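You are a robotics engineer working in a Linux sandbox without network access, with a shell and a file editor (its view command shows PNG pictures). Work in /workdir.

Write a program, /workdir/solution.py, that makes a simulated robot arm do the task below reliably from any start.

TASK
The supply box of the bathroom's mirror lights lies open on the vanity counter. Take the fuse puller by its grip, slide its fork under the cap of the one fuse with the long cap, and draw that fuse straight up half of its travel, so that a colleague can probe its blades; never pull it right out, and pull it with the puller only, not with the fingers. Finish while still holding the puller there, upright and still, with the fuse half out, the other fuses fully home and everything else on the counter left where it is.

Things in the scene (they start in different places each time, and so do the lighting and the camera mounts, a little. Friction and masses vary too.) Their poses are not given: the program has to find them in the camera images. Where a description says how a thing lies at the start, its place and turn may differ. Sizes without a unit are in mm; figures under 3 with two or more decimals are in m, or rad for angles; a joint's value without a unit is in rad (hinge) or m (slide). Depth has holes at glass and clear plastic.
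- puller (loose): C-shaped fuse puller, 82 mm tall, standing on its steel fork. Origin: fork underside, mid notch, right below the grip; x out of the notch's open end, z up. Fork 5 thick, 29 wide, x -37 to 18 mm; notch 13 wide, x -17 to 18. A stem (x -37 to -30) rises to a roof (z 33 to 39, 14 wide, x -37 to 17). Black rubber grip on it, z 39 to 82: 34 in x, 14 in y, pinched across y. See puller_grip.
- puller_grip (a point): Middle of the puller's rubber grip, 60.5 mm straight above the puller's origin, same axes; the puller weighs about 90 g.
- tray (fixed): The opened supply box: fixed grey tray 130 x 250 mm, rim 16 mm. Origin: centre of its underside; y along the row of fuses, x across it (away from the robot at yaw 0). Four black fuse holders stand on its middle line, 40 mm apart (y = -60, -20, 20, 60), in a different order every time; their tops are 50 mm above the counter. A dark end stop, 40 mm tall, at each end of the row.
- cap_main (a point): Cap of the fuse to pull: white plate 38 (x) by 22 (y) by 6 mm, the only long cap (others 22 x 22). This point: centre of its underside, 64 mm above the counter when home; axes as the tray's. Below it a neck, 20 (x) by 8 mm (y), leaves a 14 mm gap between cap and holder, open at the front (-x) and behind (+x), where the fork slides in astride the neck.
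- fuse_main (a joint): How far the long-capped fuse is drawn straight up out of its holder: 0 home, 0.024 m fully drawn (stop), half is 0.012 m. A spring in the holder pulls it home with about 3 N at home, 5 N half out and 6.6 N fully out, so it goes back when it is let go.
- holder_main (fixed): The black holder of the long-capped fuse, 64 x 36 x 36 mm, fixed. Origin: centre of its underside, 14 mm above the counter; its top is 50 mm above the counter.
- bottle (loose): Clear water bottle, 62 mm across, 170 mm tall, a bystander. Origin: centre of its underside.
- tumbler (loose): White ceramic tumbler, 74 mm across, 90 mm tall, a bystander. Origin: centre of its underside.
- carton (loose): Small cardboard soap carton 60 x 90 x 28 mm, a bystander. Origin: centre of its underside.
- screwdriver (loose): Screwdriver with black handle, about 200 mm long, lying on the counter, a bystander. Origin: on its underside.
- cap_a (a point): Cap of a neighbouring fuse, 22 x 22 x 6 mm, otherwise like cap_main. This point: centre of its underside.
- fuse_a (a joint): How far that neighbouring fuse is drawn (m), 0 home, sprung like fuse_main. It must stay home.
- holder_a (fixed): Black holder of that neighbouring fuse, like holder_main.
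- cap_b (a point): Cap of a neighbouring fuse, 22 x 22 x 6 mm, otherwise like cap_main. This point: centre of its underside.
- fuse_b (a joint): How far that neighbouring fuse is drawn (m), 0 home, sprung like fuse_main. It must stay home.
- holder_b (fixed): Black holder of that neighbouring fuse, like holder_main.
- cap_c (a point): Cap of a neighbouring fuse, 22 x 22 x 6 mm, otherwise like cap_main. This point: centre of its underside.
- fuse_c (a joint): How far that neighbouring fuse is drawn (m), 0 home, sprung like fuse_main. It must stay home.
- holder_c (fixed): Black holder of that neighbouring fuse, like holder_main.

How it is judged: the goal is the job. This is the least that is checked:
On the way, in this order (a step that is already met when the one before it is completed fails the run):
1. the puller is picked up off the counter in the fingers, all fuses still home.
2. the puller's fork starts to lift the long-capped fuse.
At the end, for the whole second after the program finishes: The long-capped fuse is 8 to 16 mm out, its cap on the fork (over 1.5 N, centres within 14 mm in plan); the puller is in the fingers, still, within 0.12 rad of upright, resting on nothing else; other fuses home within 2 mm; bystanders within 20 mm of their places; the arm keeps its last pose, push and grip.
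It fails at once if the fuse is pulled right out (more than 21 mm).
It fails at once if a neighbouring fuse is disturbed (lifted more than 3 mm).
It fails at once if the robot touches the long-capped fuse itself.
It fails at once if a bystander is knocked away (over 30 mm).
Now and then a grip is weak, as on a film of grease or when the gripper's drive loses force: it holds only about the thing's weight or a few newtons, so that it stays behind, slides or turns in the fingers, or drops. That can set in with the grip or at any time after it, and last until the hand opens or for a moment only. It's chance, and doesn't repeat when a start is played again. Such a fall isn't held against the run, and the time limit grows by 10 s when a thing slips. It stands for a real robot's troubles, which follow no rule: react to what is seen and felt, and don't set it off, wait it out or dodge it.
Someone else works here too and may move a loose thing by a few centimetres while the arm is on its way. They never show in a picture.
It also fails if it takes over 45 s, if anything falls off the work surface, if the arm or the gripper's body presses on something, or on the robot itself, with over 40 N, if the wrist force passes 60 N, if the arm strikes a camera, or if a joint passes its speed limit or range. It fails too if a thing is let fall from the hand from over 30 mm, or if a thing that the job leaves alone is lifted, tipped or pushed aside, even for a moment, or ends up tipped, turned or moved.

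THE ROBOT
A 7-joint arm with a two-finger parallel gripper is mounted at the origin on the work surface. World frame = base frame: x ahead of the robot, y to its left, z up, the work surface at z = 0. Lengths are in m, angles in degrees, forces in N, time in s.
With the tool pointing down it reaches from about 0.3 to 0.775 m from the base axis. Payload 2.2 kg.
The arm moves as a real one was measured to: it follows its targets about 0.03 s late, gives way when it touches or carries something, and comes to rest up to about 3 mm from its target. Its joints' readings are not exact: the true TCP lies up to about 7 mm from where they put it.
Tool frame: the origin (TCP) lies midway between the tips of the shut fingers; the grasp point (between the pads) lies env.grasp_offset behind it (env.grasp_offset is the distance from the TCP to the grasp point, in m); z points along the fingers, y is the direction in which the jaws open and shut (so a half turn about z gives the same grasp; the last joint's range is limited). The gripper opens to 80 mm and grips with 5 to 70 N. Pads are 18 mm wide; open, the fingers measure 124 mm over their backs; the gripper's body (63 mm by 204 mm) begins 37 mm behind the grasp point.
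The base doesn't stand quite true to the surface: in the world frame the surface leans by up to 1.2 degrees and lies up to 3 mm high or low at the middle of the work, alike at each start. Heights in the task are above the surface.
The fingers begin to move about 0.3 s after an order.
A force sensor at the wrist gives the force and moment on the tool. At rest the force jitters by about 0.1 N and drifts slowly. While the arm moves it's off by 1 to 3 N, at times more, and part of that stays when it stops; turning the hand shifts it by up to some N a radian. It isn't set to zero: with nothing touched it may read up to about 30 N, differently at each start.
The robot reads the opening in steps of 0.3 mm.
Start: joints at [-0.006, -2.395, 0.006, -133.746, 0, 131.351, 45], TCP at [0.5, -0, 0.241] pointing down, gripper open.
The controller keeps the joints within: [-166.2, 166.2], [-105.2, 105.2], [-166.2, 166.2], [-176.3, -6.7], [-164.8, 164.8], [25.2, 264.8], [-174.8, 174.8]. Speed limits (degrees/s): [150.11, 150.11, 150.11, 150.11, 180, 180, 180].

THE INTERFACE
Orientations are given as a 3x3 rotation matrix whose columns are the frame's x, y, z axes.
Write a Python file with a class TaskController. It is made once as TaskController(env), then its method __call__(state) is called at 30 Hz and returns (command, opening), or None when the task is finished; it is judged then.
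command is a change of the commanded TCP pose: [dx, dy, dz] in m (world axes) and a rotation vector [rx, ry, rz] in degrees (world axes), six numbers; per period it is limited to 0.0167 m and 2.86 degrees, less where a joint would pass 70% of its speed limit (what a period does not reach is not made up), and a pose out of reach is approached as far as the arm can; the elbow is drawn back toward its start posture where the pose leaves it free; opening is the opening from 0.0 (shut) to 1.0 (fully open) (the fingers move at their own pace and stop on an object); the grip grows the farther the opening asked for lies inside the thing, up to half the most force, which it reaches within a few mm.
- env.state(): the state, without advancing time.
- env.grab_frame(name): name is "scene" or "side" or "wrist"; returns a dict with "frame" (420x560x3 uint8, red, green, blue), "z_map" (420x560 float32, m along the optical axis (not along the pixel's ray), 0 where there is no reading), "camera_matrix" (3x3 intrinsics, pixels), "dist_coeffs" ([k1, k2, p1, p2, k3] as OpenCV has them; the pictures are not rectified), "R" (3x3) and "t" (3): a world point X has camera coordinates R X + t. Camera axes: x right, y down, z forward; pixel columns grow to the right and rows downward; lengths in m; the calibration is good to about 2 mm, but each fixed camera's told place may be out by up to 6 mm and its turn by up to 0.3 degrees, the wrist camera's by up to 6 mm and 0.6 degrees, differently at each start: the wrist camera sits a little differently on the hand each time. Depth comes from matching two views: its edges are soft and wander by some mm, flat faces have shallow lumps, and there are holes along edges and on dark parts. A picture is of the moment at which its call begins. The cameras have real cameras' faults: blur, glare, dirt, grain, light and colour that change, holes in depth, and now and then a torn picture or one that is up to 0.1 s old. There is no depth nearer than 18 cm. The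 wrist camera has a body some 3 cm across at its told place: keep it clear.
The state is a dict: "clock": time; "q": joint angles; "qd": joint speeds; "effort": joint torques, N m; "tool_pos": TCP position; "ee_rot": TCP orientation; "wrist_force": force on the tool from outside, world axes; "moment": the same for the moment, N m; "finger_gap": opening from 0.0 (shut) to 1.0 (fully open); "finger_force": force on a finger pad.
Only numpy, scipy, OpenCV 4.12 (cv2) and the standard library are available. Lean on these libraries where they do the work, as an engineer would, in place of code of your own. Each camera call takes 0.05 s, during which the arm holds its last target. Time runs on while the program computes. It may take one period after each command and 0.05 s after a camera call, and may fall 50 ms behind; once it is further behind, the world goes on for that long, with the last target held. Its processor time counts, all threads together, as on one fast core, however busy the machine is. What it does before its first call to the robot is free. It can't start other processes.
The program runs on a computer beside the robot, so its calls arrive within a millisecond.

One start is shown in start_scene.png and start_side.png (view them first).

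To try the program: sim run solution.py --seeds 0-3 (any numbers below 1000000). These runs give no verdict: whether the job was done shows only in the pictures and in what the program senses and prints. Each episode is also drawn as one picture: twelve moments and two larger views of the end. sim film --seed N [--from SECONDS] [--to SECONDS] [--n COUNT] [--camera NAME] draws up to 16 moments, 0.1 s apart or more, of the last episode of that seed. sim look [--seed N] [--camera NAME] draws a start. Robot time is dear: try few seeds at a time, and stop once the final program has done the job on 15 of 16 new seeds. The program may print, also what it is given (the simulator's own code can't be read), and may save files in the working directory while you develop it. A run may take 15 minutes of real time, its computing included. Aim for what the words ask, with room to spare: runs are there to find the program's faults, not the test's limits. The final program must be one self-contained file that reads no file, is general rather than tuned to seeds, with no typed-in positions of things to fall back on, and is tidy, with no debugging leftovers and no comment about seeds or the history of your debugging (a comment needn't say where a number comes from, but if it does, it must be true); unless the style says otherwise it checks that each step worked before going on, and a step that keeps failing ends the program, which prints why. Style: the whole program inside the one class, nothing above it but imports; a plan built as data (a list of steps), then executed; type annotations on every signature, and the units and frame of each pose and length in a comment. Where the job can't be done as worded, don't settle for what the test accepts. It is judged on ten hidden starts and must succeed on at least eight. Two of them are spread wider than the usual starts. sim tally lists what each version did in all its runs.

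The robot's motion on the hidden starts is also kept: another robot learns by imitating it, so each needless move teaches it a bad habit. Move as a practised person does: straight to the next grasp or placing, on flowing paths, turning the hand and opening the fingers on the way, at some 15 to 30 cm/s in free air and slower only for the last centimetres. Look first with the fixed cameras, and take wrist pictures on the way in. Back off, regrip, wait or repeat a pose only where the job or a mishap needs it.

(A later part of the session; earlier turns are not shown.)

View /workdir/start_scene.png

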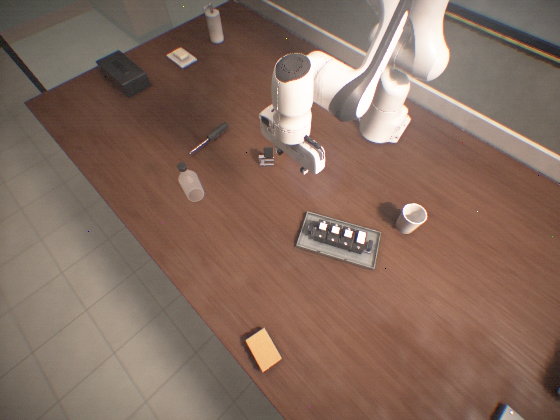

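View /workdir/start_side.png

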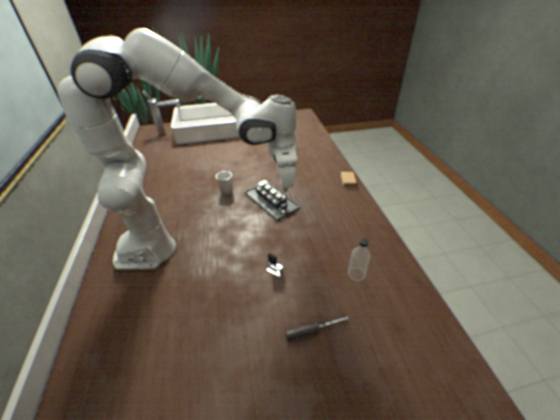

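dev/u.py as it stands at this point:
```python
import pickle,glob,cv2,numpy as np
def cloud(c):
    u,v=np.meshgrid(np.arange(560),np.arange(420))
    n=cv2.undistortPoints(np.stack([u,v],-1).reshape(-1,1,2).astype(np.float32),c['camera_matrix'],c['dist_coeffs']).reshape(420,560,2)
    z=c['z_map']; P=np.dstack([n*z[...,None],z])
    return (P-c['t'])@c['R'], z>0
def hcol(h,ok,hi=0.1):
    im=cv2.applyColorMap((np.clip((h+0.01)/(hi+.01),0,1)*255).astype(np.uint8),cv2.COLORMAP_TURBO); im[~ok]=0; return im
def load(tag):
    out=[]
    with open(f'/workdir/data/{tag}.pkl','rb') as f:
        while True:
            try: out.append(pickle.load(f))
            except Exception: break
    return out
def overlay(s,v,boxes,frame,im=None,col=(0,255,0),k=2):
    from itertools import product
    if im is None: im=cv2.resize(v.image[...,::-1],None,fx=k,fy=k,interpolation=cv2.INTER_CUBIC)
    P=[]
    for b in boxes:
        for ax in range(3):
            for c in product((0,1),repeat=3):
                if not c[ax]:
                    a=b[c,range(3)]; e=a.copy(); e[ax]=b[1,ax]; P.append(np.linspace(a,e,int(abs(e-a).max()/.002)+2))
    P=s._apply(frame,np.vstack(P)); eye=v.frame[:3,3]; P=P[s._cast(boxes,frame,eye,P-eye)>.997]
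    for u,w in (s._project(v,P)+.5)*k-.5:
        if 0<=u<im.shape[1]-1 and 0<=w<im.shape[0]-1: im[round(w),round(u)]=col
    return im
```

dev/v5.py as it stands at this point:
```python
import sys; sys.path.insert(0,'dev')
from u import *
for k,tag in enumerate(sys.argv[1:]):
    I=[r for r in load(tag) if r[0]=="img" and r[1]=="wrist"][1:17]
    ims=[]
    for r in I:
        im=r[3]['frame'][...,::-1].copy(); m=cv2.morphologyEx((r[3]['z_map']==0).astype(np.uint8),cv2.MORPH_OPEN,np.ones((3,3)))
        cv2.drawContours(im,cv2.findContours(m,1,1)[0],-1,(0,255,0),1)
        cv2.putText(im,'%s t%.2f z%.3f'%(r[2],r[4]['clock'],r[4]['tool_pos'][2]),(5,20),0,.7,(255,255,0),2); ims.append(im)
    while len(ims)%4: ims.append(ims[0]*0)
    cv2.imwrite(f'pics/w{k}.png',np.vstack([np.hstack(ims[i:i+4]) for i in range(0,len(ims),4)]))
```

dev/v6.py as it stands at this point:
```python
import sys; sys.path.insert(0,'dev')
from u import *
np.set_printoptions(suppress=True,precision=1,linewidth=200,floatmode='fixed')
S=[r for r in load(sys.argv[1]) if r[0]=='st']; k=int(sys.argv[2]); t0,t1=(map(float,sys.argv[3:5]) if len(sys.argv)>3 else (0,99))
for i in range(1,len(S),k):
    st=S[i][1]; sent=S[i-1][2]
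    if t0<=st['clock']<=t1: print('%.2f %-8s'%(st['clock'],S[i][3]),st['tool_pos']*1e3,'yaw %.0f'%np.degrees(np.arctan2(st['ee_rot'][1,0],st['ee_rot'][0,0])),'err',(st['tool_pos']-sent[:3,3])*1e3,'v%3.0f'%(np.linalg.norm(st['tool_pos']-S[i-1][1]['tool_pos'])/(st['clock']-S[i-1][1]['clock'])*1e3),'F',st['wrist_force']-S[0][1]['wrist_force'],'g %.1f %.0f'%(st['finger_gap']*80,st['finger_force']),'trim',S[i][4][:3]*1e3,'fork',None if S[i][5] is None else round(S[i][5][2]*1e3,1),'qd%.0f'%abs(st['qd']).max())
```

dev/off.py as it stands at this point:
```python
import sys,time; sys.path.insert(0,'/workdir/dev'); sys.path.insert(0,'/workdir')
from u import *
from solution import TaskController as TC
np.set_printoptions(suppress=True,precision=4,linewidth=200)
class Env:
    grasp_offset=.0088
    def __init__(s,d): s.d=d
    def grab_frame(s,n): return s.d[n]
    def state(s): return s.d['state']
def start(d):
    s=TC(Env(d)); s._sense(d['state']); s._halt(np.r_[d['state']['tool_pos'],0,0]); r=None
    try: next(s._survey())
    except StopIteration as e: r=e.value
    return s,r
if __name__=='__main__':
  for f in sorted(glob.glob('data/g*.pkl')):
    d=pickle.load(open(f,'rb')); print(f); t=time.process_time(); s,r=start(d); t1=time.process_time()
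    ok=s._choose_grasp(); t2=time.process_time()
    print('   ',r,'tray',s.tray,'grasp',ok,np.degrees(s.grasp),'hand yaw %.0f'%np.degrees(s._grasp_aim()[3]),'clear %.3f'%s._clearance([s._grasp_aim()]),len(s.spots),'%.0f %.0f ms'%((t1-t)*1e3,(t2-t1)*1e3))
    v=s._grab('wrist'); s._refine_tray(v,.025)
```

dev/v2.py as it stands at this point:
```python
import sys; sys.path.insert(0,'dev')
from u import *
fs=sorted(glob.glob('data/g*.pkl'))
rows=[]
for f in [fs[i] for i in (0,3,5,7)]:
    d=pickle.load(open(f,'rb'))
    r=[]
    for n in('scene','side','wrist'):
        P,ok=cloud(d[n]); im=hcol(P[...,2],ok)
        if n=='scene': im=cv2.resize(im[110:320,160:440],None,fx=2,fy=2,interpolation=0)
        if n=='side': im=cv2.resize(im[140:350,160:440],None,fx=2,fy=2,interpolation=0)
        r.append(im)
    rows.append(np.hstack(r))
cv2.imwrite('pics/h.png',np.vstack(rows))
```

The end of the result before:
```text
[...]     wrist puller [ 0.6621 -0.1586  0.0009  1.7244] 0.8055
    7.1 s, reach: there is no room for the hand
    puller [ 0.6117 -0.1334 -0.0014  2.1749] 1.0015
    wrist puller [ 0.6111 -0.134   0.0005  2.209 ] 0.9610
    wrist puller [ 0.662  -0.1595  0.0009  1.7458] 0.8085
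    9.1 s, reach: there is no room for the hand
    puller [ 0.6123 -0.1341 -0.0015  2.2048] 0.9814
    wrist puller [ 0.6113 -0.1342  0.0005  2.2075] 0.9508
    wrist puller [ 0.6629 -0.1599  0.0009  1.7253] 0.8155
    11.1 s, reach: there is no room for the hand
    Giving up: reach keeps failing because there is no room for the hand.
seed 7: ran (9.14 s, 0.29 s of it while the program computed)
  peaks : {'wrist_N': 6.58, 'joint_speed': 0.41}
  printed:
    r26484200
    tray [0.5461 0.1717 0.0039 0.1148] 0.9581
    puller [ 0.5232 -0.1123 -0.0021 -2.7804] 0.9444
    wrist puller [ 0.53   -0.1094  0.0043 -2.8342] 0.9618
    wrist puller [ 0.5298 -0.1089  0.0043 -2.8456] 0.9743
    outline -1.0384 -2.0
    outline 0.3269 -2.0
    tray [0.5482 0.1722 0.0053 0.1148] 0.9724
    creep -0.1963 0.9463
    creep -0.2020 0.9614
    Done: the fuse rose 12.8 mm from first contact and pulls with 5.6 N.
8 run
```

```bash
cd /workdir; cat > dev/v7.py <<'E'
import sys; sys.path.insert(0,'dev')
from u import *
rows=[]
for tag in sys.argv[1:]:
    I=[r for r in load(tag) if r[0]=='img' and r[1]=='wrist' and r[2] not in('_survey','_reach')][:8]
    ims=[]
    for r in I:
        im=cv2.resize(r[3]['frame'][170:420,210:350,::-1],None,fx=2,fy=2,interpolation=cv2.INTER_CUBIC); m=cv2.resize((r[3]['z_map'][170:420,210:350]==0).astype(np.uint8),None,fx=2,fy=2)
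        cv2.drawContours(im,cv2.findContours(m,1,1)[0],-1,(0,255,0),1)
        cv2.putText(im,'%s t%.2f'%(r[2],r[4]['clock']),(5,20),0,.6,(255,0,255),2); ims.append(im)
    while len(ims)<8: ims.append(ims[0]*0)
    rows.append(np.hstack(ims))
cv2.imwrite('pics/h.png',np.vstack(rows))
E
python3 dev/v7.py r26436996 r26436802 r26457183 r26457254; python3 dev/v5.py r26463866; python3 -c "
import cv2;cv2.imwrite('pics/w0.png',cv2.imread('pics/w0.png')[:420,:1120])"
```

View /workdir/pics/h.png

View /workdir/pics/w0.png

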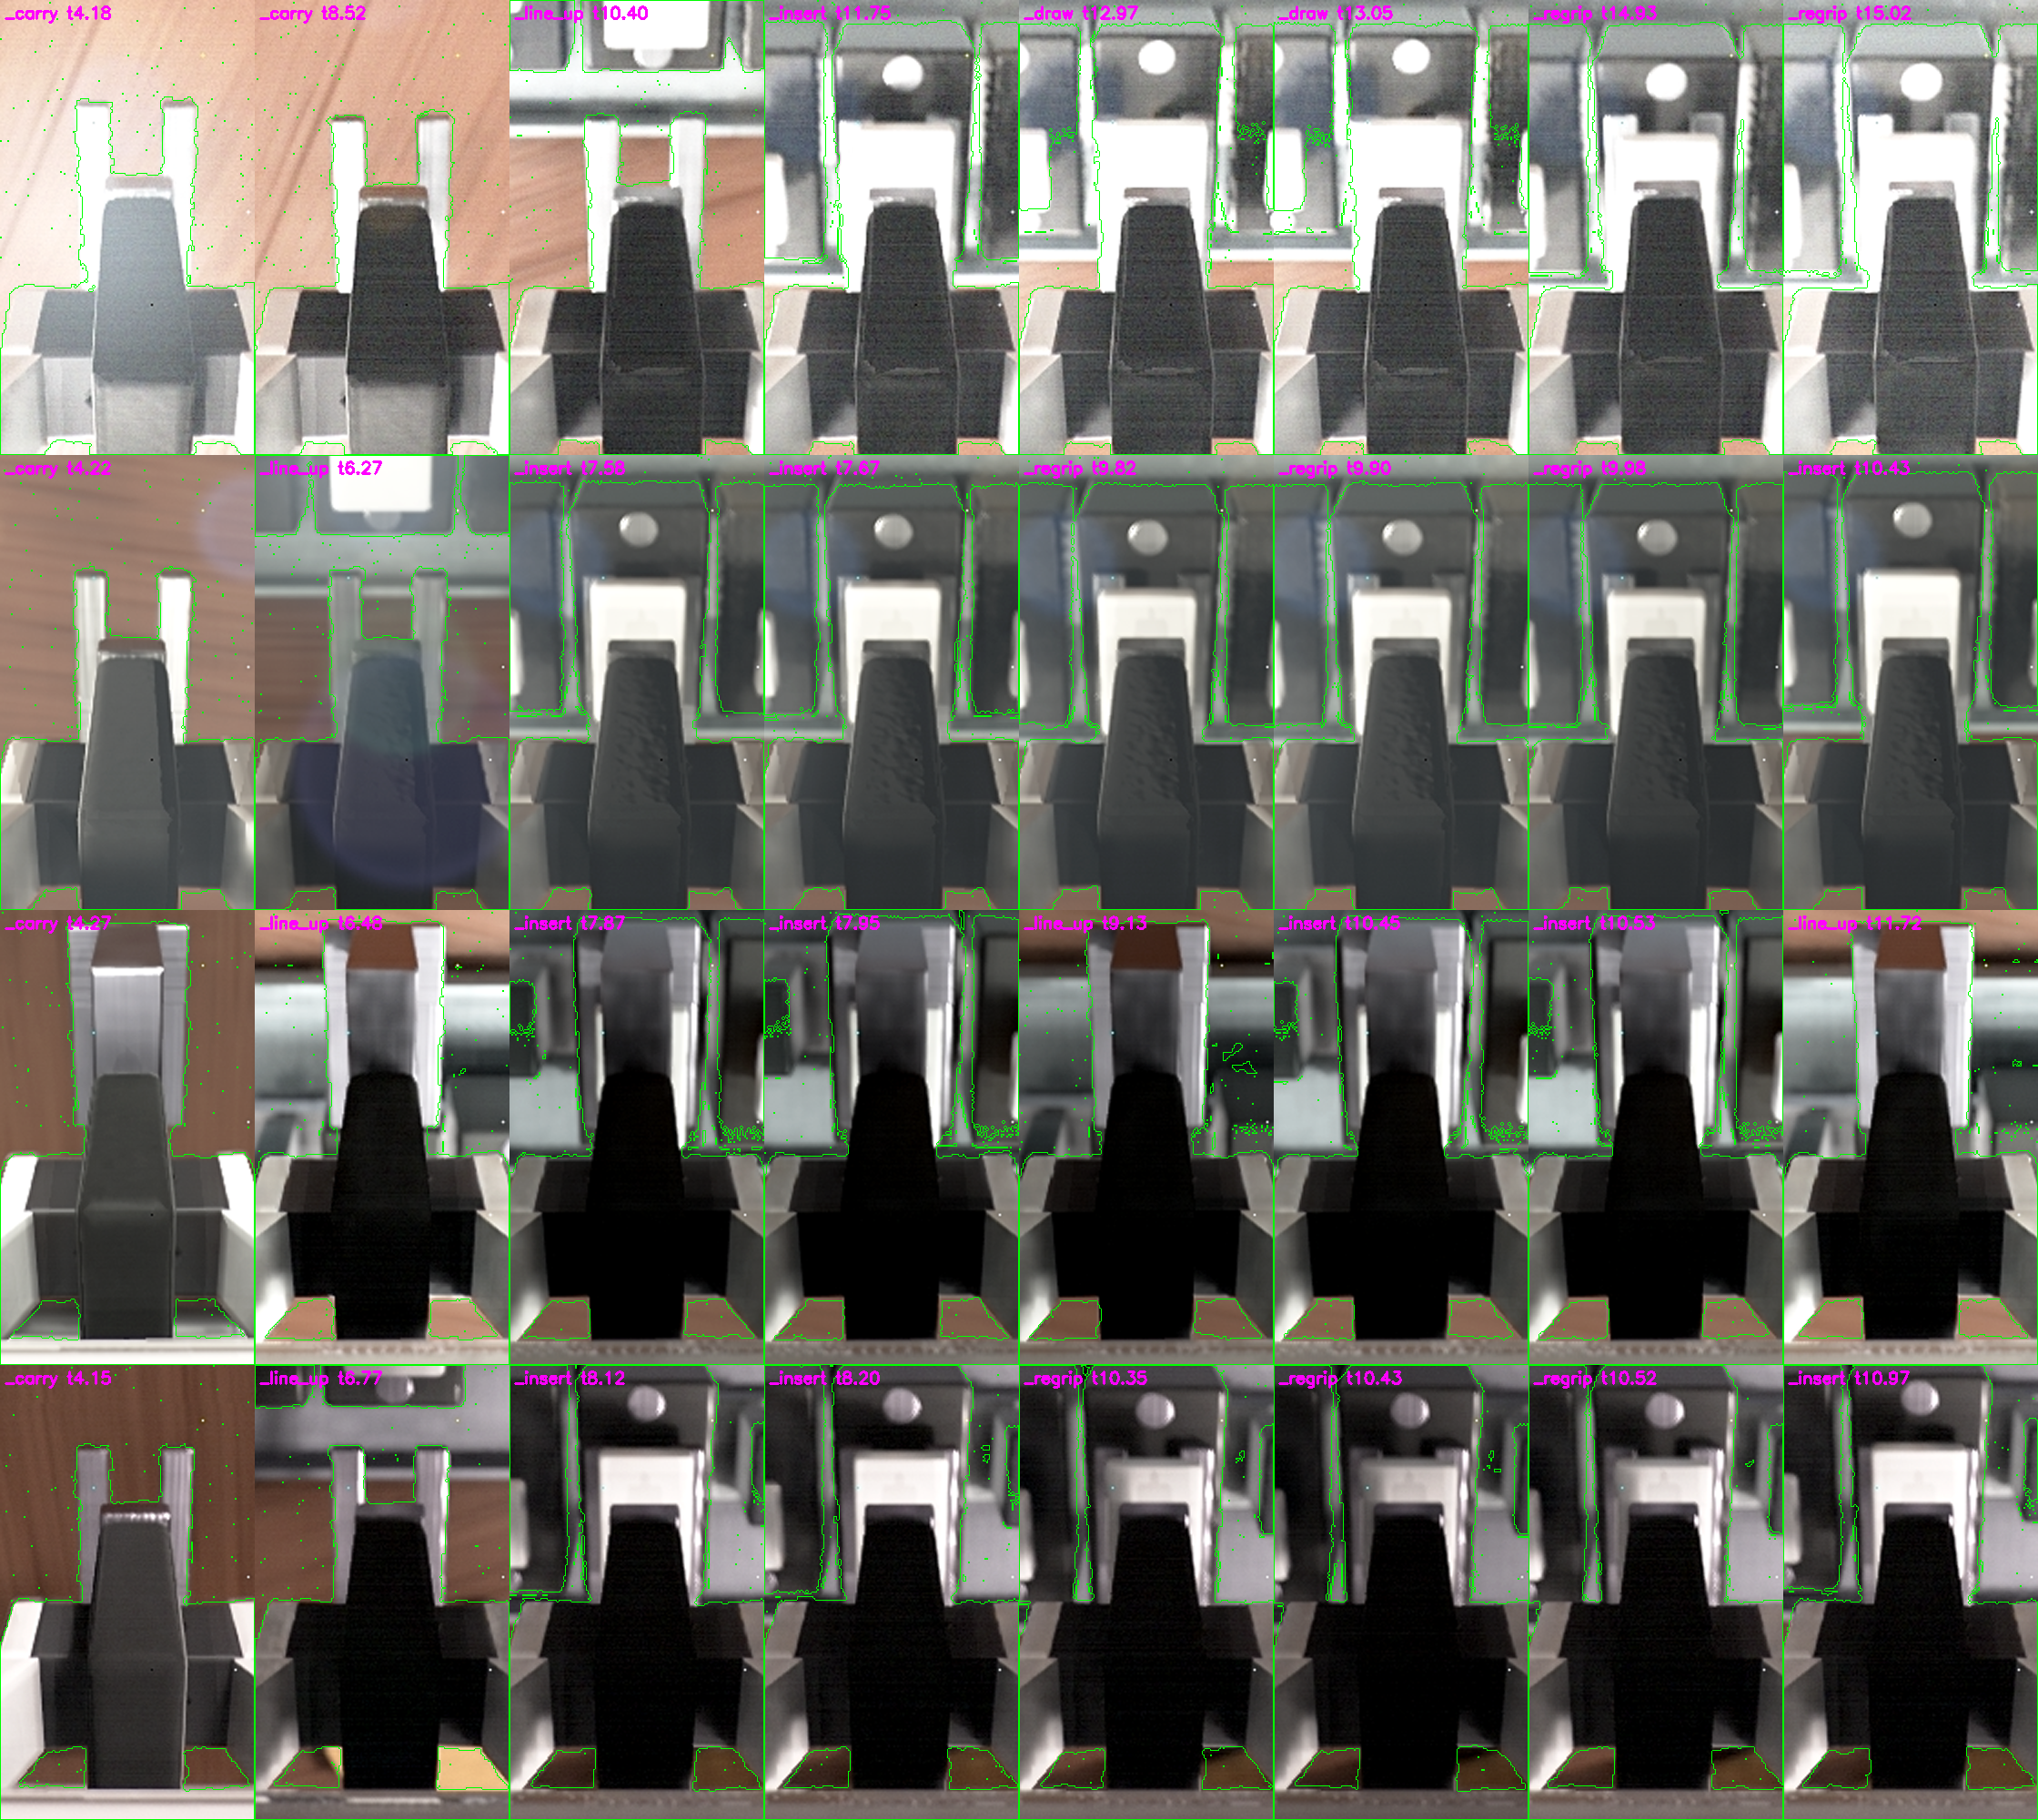

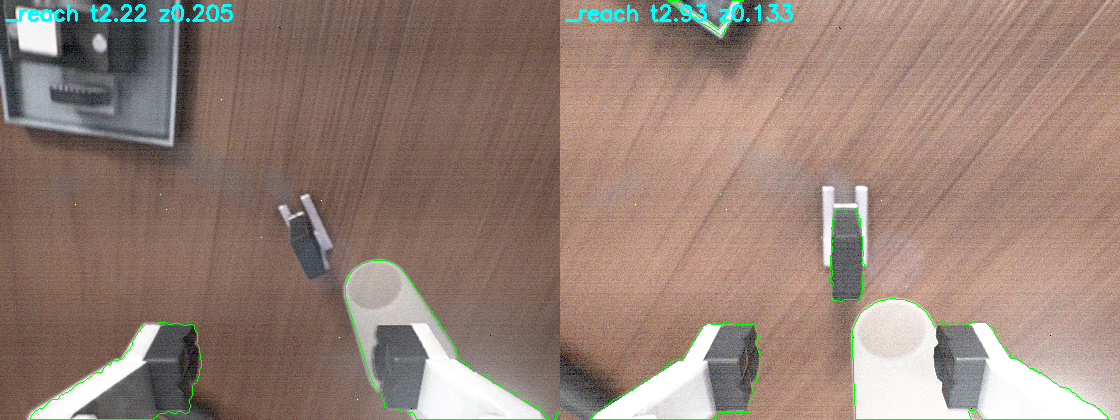

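```bash
cd /workdir; python3 dev/v6.py r26436996 1 2.9 4.3; cat > dev/t5.py <<'E'
import sys; sys.path.insert(0,'dev')
from off import *
from scipy import ndimage as ni
from scipy.signal import find_peaks
for f in sorted(glob.glob('data/r26[4-9]*.pkl')):
    tag=f[5:-4]; out=[]
    for r in [r for r in load(tag) if r[0]=='img' and r[1]=='wrist' and r[5]['held'] is not None]:
        s=TC(Env({'wrist':r[3],'state':r[4]})); s.__dict__.update(r[5]); s._sense(r[4]); v=s._grab('wrist')
        sg=np.sign(s.held[0,0]); u,w=s._project(v,s._apply(v.tool@s.held,np.array([sg*.017,0,.039])))
        u=int(round(u)); w0=int(w)-35
        p=np.log(np.median(v.image[w0:w0+75,u-9:u+10].mean(2),1)+12)
        g=-ni.gaussian_filter1d(p,1.2,order=1)
        k,_=find_peaks(g,height=.012)
        out.append('%s[%s]'%(r[2][1:3],' '.join('%.0f:%.0f'%(w0+i-w,g[i]*100) for i in k if i>22)))
    print(tag,' '.join(out))
E
python3 dev/t5.py
```

```text
2.92 _grip    [ 501.2 -269.5   58.5] yaw -67 err [-0.2  0.2  0.9] v 36 F [ 2.8 -2.1 -0.5] g 55.9 0 trim [ 0.3 -0.2  0.0] fork None qd4
2.95 _grip    [ 501.3 -269.5   57.5] yaw -67 err [-0.1  0.2  0.7] v 30 F [ 2.6 -2.1 -0.1] g 55.9 0 trim [ 0.3 -0.3  0.0] fork None qd4
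2.98 _grip    [ 501.4 -269.5   56.8] yaw -67 err [-0.0  0.2  0.5] v 22 F [ 2.5 -2.3 -0.2] g 55.9 0 trim [ 0.3 -0.3  0.0] fork None qd3
3.02 _grip    [ 501.5 -269.4   56.2] yaw -67 err [0.0 0.2 0.2] v 16 F [ 2.2 -2.7 -0.1] g 55.9 0 trim [ 0.3 -0.3  0.0] fork None qd3
3.05 _grip    [ 501.5 -269.4   56.0] yaw -67 err [ 0.1  0.3 -0.0] v  8 F [ 2.6 -2.3 -0.5] g 55.9 0 trim [ 0.3 -0.3  0.0] fork None qd2
3.08 _grip    [ 501.6 -269.3   56.0] yaw -67 err [ 0.2  0.3 -0.0] v  3 F [ 2.6 -2.0 -0.2] g 55.9 0 trim [ 0.3 -0.4  0.0] fork None qd2
3.12 _grip    [ 501.8 -269.4   56.1] yaw -67 err [0.4 0.2 0.1] v  6 F [ 2.9 -2.3 -0.5] g 55.9 0 trim [ 0.3 -0.4 -0.0] fork None qd2
3.15 _grip    [ 501.9 -269.5   56.2] yaw -67 err [0.5 0.1 0.2] v  5 F [ 2.8 -2.3 -0.6] g 54.9 0 trim [ 0.2 -0.4 -0.0] fork None qd2
3.18 _grip    [ 501.9 -269.7   56.2] yaw -67 err [ 0.5 -0.0  0.2] v  4 F [ 2.6 -2.4 -0.3] g 52.5 0 trim [ 0.2 -0.4 -0.0] fork None qd2
3.22 _grip    [ 501.9 -269.8   56.2] yaw -67 err [ 0.5 -0.1  0.2] v  3 F [ 2.7 -2.4  0.1] g 49.8 0 trim [ 0.1 -0.4 -0.1] fork None qd2
3.25 _grip    [ 501.8 -269.9   56.2] yaw -67 err [ 0.4 -0.2  0.2] v  4 F [ 2.6 -2.4 -0.0] g 46.8 0 trim [ 0.1 -0.4 -0.1] fork None qd2
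3.28 _grip    [ 501.8 -269.9   56.1] yaw -67 err [ 0.4 -0.3  0.1] v  2 F [ 2.3 -2.3  0.0] g 43.7 0 trim [ 0.0 -0.3 -0.1] fork None qd3
3.32 _grip    [ 501.8 -269.9   56.1] yaw -67 err [ 0.4 -0.2  0.1] v  1 F [ 2.5 -2.5 -0.2] g 40.3 0 trim [-0.0 -0.3 -0.1] fork None qd3
3.35 _grip    [ 501.7 -269.9   56.1] yaw -67 err [ 0.3 -0.3  0.0] v  3 F [ 2.5 -2.4  0.2] g 36.9 0 trim [-0.1 -0.3 -0.1] fork None qd3
3.38 _grip    [ 501.8 -269.9   56.1] yaw -67 err [ 0.3 -0.2  0.0] v  2 F [ 2.4 -2.3 -0.3] g 33.9 0 trim [-0.1 -0.3 -0.1] fork None qd3
3.42 _grip    [ 501.7 -269.8   56.0] yaw -67 err [ 0.3 -0.2  0.0] v  2 F [ 2.6 -2.3 -0.1] g 30.5 0 trim [-0.1 -0.2 -0.1] fork None qd2
3.45 _grip    [ 501.7 -269.7   56.0] yaw -67 err [ 0.3 -0.1 -0.0] v  3 F [ 2.4 -2.2 -0.1] g 27.1 0 trim [-0.2 -0.2 -0.1] fork None qd2
3.48 _grip    [ 501.8 -269.7   56.0] yaw -67 err [ 0.4 -0.0 -0.1] v  3 F [ 2.3 -2.2  0.0] g 23.7 0 trim [-0.2 -0.2 -0.1] fork None qd2
3.52 _grip    [ 501.8 -269.7   55.9] yaw -67 err [ 0.3 -0.0 -0.1] v  1 F [ 2.2 -2.2 -0.2] g 20.7 0 trim [-0.2 -0.2 -0.1] fork None qd2
3.55 _grip    [ 501.7 -269.7   55.9] yaw -67 err [ 0.3 -0.0 -0.1] v  2 F [ 2.5 -2.3 -0.0] g 17.3 0 trim [-0.3 -0.2 -0.1] fork None qd2
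3.58 _grip    [ 501.7 -269.7   55.9] yaw -67 err [ 0.3 -0.1 -0.1] v  1 F [ 2.0 -2.4  0.2] g 13.9 0 trim [-0.3 -0.2 -0.1] fork None qd2
3.62 _carry   [ 501.7 -269.7   55.8] yaw -67 err [ 0.2 -0.1 -0.2] v  3 F [ 2.3 -2.1 -0.5] g 13.6 35 trim [-0.3 -0.2 -0.1] fork 0.5 qd2
3.65 _carry   [ 501.7 -269.8   55.8] yaw -67 err [ 0.2 -0.1 -0.4] v  1 F [ 2.2 -2.0  0.5] g 13.6 35 trim [-0.4 -0.2 -0.0] fork 0.5 qd2
3.68 _carry   [ 501.7 -269.8   55.9] yaw -67 err [ 0.2 -0.1 -1.2] v  1 F [ 2.4 -2.1 -1.3] g 13.6 35 trim [-0.4 -0.2  0.0] fork 0.6 qd2
3.72 _carry   [ 501.8 -269.8   56.1] yaw -67 err [ 0.4 -0.2 -2.4] v  7 F [ 2.1 -2.0 -2.0] g 13.6 35 trim [-0.4 -0.1  0.2] fork 0.8 qd3
3.75 _carry   [ 501.9 -270.0   56.6] yaw -67 err [ 0.5 -0.3 -3.8] v 18 F [ 2.3 -2.0 -2.8] g 13.6 35 trim [-0.5 -0.1  0.4] fork 1.3 qd3
3.78 _carry   [ 502.3 -270.3   57.9] yaw -67 err [ 0.9 -0.5 -5.1] v 41 F [ 2.4 -2.8 -2.5] g 13.6 20 trim [-0.5 -0.1  0.4] fork 2.6 qd6
3.82 _carry   [ 502.6 -270.4   60.0] yaw -67 err [ 1.2 -0.6 -6.1] v 64 F [ 3.1 -2.3 -2.7] g 13.9 16 trim [-0.5 -0.1  0.4] fork 4.7 qd10
3.85 _carry   [ 502.7 -270.6   63.2] yaw -67 err [ 1.4 -0.7 -6.6] v 94 F [ 2.6 -2.5 -2.5] g 13.9 15 trim [-0.5 -0.1  0.4] fork 7.9 qd14
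3.88 _carry   [ 502.9 -270.7   67.2] yaw -67 err [ 1.5 -0.8 -6.9] v121 F [ 2.9 -2.4 -2.8] g 13.6 35 trim [-0.5 -0.1  0.4] fork 11.9 qd17
3.92 _carry   [ 503.0 -270.7   72.1] yaw -67 err [ 1.6 -0.7 -6.8] v147 F [ 2.5 -2.0 -3.2] g 13.6 35 trim [-0.5 -0.1  0.4] fork 16.8 qd20
3.95 _carry   [ 503.1 -270.7   77.6] yaw -67 err [ 1.7 -0.7 -6.7] v167 F [ 2.4 -1.9 -2.6] g 13.6 35 trim [-0.5 -0.1  0.4] fork 22.3 qd22
3.98 _carry   [ 503.2 -270.8   83.8] yaw -67 err [ 1.8 -0.6 -6.6] v184 F [ 2.0 -2.1 -1.6] g 13.6 35 trim [-0.5 -0.1  0.4] fork 28.5 qd24
4.02 _carry   [ 503.3 -270.8   90.3] yaw -67 err [ 1.9 -0.6 -6.6] v197 F [ 2.0 -1.4 -1.7] g 13.6 35 trim [-0.5 -0.1  0.4] fork 35.0 qd25
4.05 _carry   [ 503.3 -270.9   97.3] yaw -67 err [ 1.9 -0.6 -6.8] v208 F [ 2.6 -2.4 -2.1] g 13.6 35 trim [-0.5 -0.1  0.4] fork 42.0 qd26
4.08 _carry   [ 503.3 -271.0  104.6] yaw -67 err [ 2.0 -0.6 -6.7] v220 F [ 2.7 -3.2 -1.9] g 13.6 35 trim [-0.5 -0.1  0.4] fork 49.3 qd27
4.12 _carry   [ 503.3 -271.0  112.0] yaw -67 err [ 1.8 -1.1 -6.1] v223 F [ 3.0 -3.4 -1.5] g 13.6 35 trim [-0.5 -0.1  0.4] fork 56.7 qd27
4.15 _carry   [ 503.2 -270.8  119.5] yaw -67 err [ 1.5 -2.1 -4.9] v225 F [ 2.5 -3.1 -1.3] g 13.6 35 trim [-0.5 -0.1  0.4] fork 64.2 qd27
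4.18 _set_down [ 503.4 -269.9  127.1] yaw -67 err [ 1.4 -3.1 -3.1] v228 F [ 2.1 -5.3 -2.1] g 13.6 35 trim [-0.6  0.1 -0.0] fork 81.7 qd28
4.27 _set_down [ 503.5 -265.1  141.1] yaw -66 err [1.1 0.2 8.4] v178 F [ 3.0 -1.9  3.8] g 13.6 35 trim [-0.7  0.1 -0.9] fork 85.7 qd12
4.30 _set_down [ 503.2 -263.7  141.9] yaw -66 err [ 0.8  2.1 11.2] v 48 F [ 3.0 -0.9  4.1] g 13.6 35 trim [-0.8 -0.1 -1.9] fork 86.5 qd4
r26436802 ca[-6:5 5:9] li[4:3] in[-5:22 1:7 5:9 29:2 36:1] in[-5:23 1:6 5:9 29:2 36:2] re[-6:23 3:9 28:2 34:2] re[-6:23 3:9 16:1 28:2 35:2] re[2:24 11:9 36:2] in[2:23 11:9 36:2] dr[2:29 9:8 11:8 36:2]
r26436885 ca[-11:2 -5:3 5:31] li[-12:2 -6:2 4:26 16:3 27:4 36:5] in[-12:2 -6:2 5:28 28:2 36:2] dr[-11:2 -7:1 5:28 28:2 36:1]
r26436955 ca[-11:3 -0:8 5:30 19:2 25:3 31:6 37:3] li[-11:1 -4:2 5:16] in[-11:2 -5:2 6:15] dr[-11:1 -5:3 5:15]
r26436996 ca[-9:5 2:10] ca[-4:13 6:15 19:3 25:4 37:3] li[5:23 20:3 24:2 28:1 32:2 36:3] in[-3:9 6:20 11:3 24:1 29:2 36:1] dr[-4:14 6:20 18:2 22:2 29:1 36:4] dr[-4:12 6:18 13:1 16:3 36:2] re[-7:14 -3:2 2:21 17:2 29:2 38:3] re[-7:8 2:21 20:2 33:2] re[-4:13 -0:2 5:23 16:2 28:2 32:2] in[-4:14 5:21 18:3 33:2] dr[-11:24 -4:2 2:3 19:2 26:2] dr[-11:24 -2:1 7:2 17:1 28:2 34:2 38:1] re[-3:13 3:19 14:2 21:2] re[-3:10 3:19 15:3 23:2 35:2] in[-3:13 3:18 21:2 27:2] dr[-4:21 3:22 11:3 22:2 30:2]
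r26457183 ca[-12:2 -6:3 5:16] li[-12:2 -1:13 4:19 17:3 23:3 31:2 36:2] in[-7:3 -0:14 17:2 32:1 38:3] in[-9:4 -1:13 2:14 22:2] li[-8:4 -0:17 3:16 11:1 22:3 28:2 36:2] in[-11:2 -8:3 -2:11 3:17 23:3 31:3] in[-8:3 -0:14 3:14 22:3 27:2 32:3 37:1] li[3:21 23:5 28:2 36:3] in[-11:2 3:15 16:3 22:3 28:4 33:2] in[3:17 22:4 26:4 38:2] li[-8:3 -0:15 4:20 17:3 22:5 27:3 37:4] in[-12:1 -6:5 3:18 22:2 27:3 32:2] in[-1:14 3:15 26:2 30:3] li[-11:1 -7:4 3:26 26:6 31:2 35:2] in[-8:3 3:17 14:3 24:2 27:3 34:2] in[-7:4 -1:13 2:13 23:2 26:3 31:1 37:4]
r26457254 ca[-6:6 4:22] li[3:32 14:6 24:5 30:7 36:1] in[-5:32 4:31 18:4 20:6 28:8 32:9] in[-5:32 3:28 20:8 28:7 33:5] re[-6:24 2:35 14:4 18:3 23:2 26:2 28:3 33:6] re[-6:24 2:37 7:2 11:5 17:4 22:2 31:2 37:4] re[0:23 7:35 13:7 20:9 25:7 33:5] in[1:23 7:37 21:6 28:3] dr[0:31 7:39 21:3 26:2 31:2]
r26463866 
r26484200 ca[-6:2 3:29] li[-10:4 -7:4 4:18] in[-12:2 -1:5 3:8] dr[-1:5 3:7]
```

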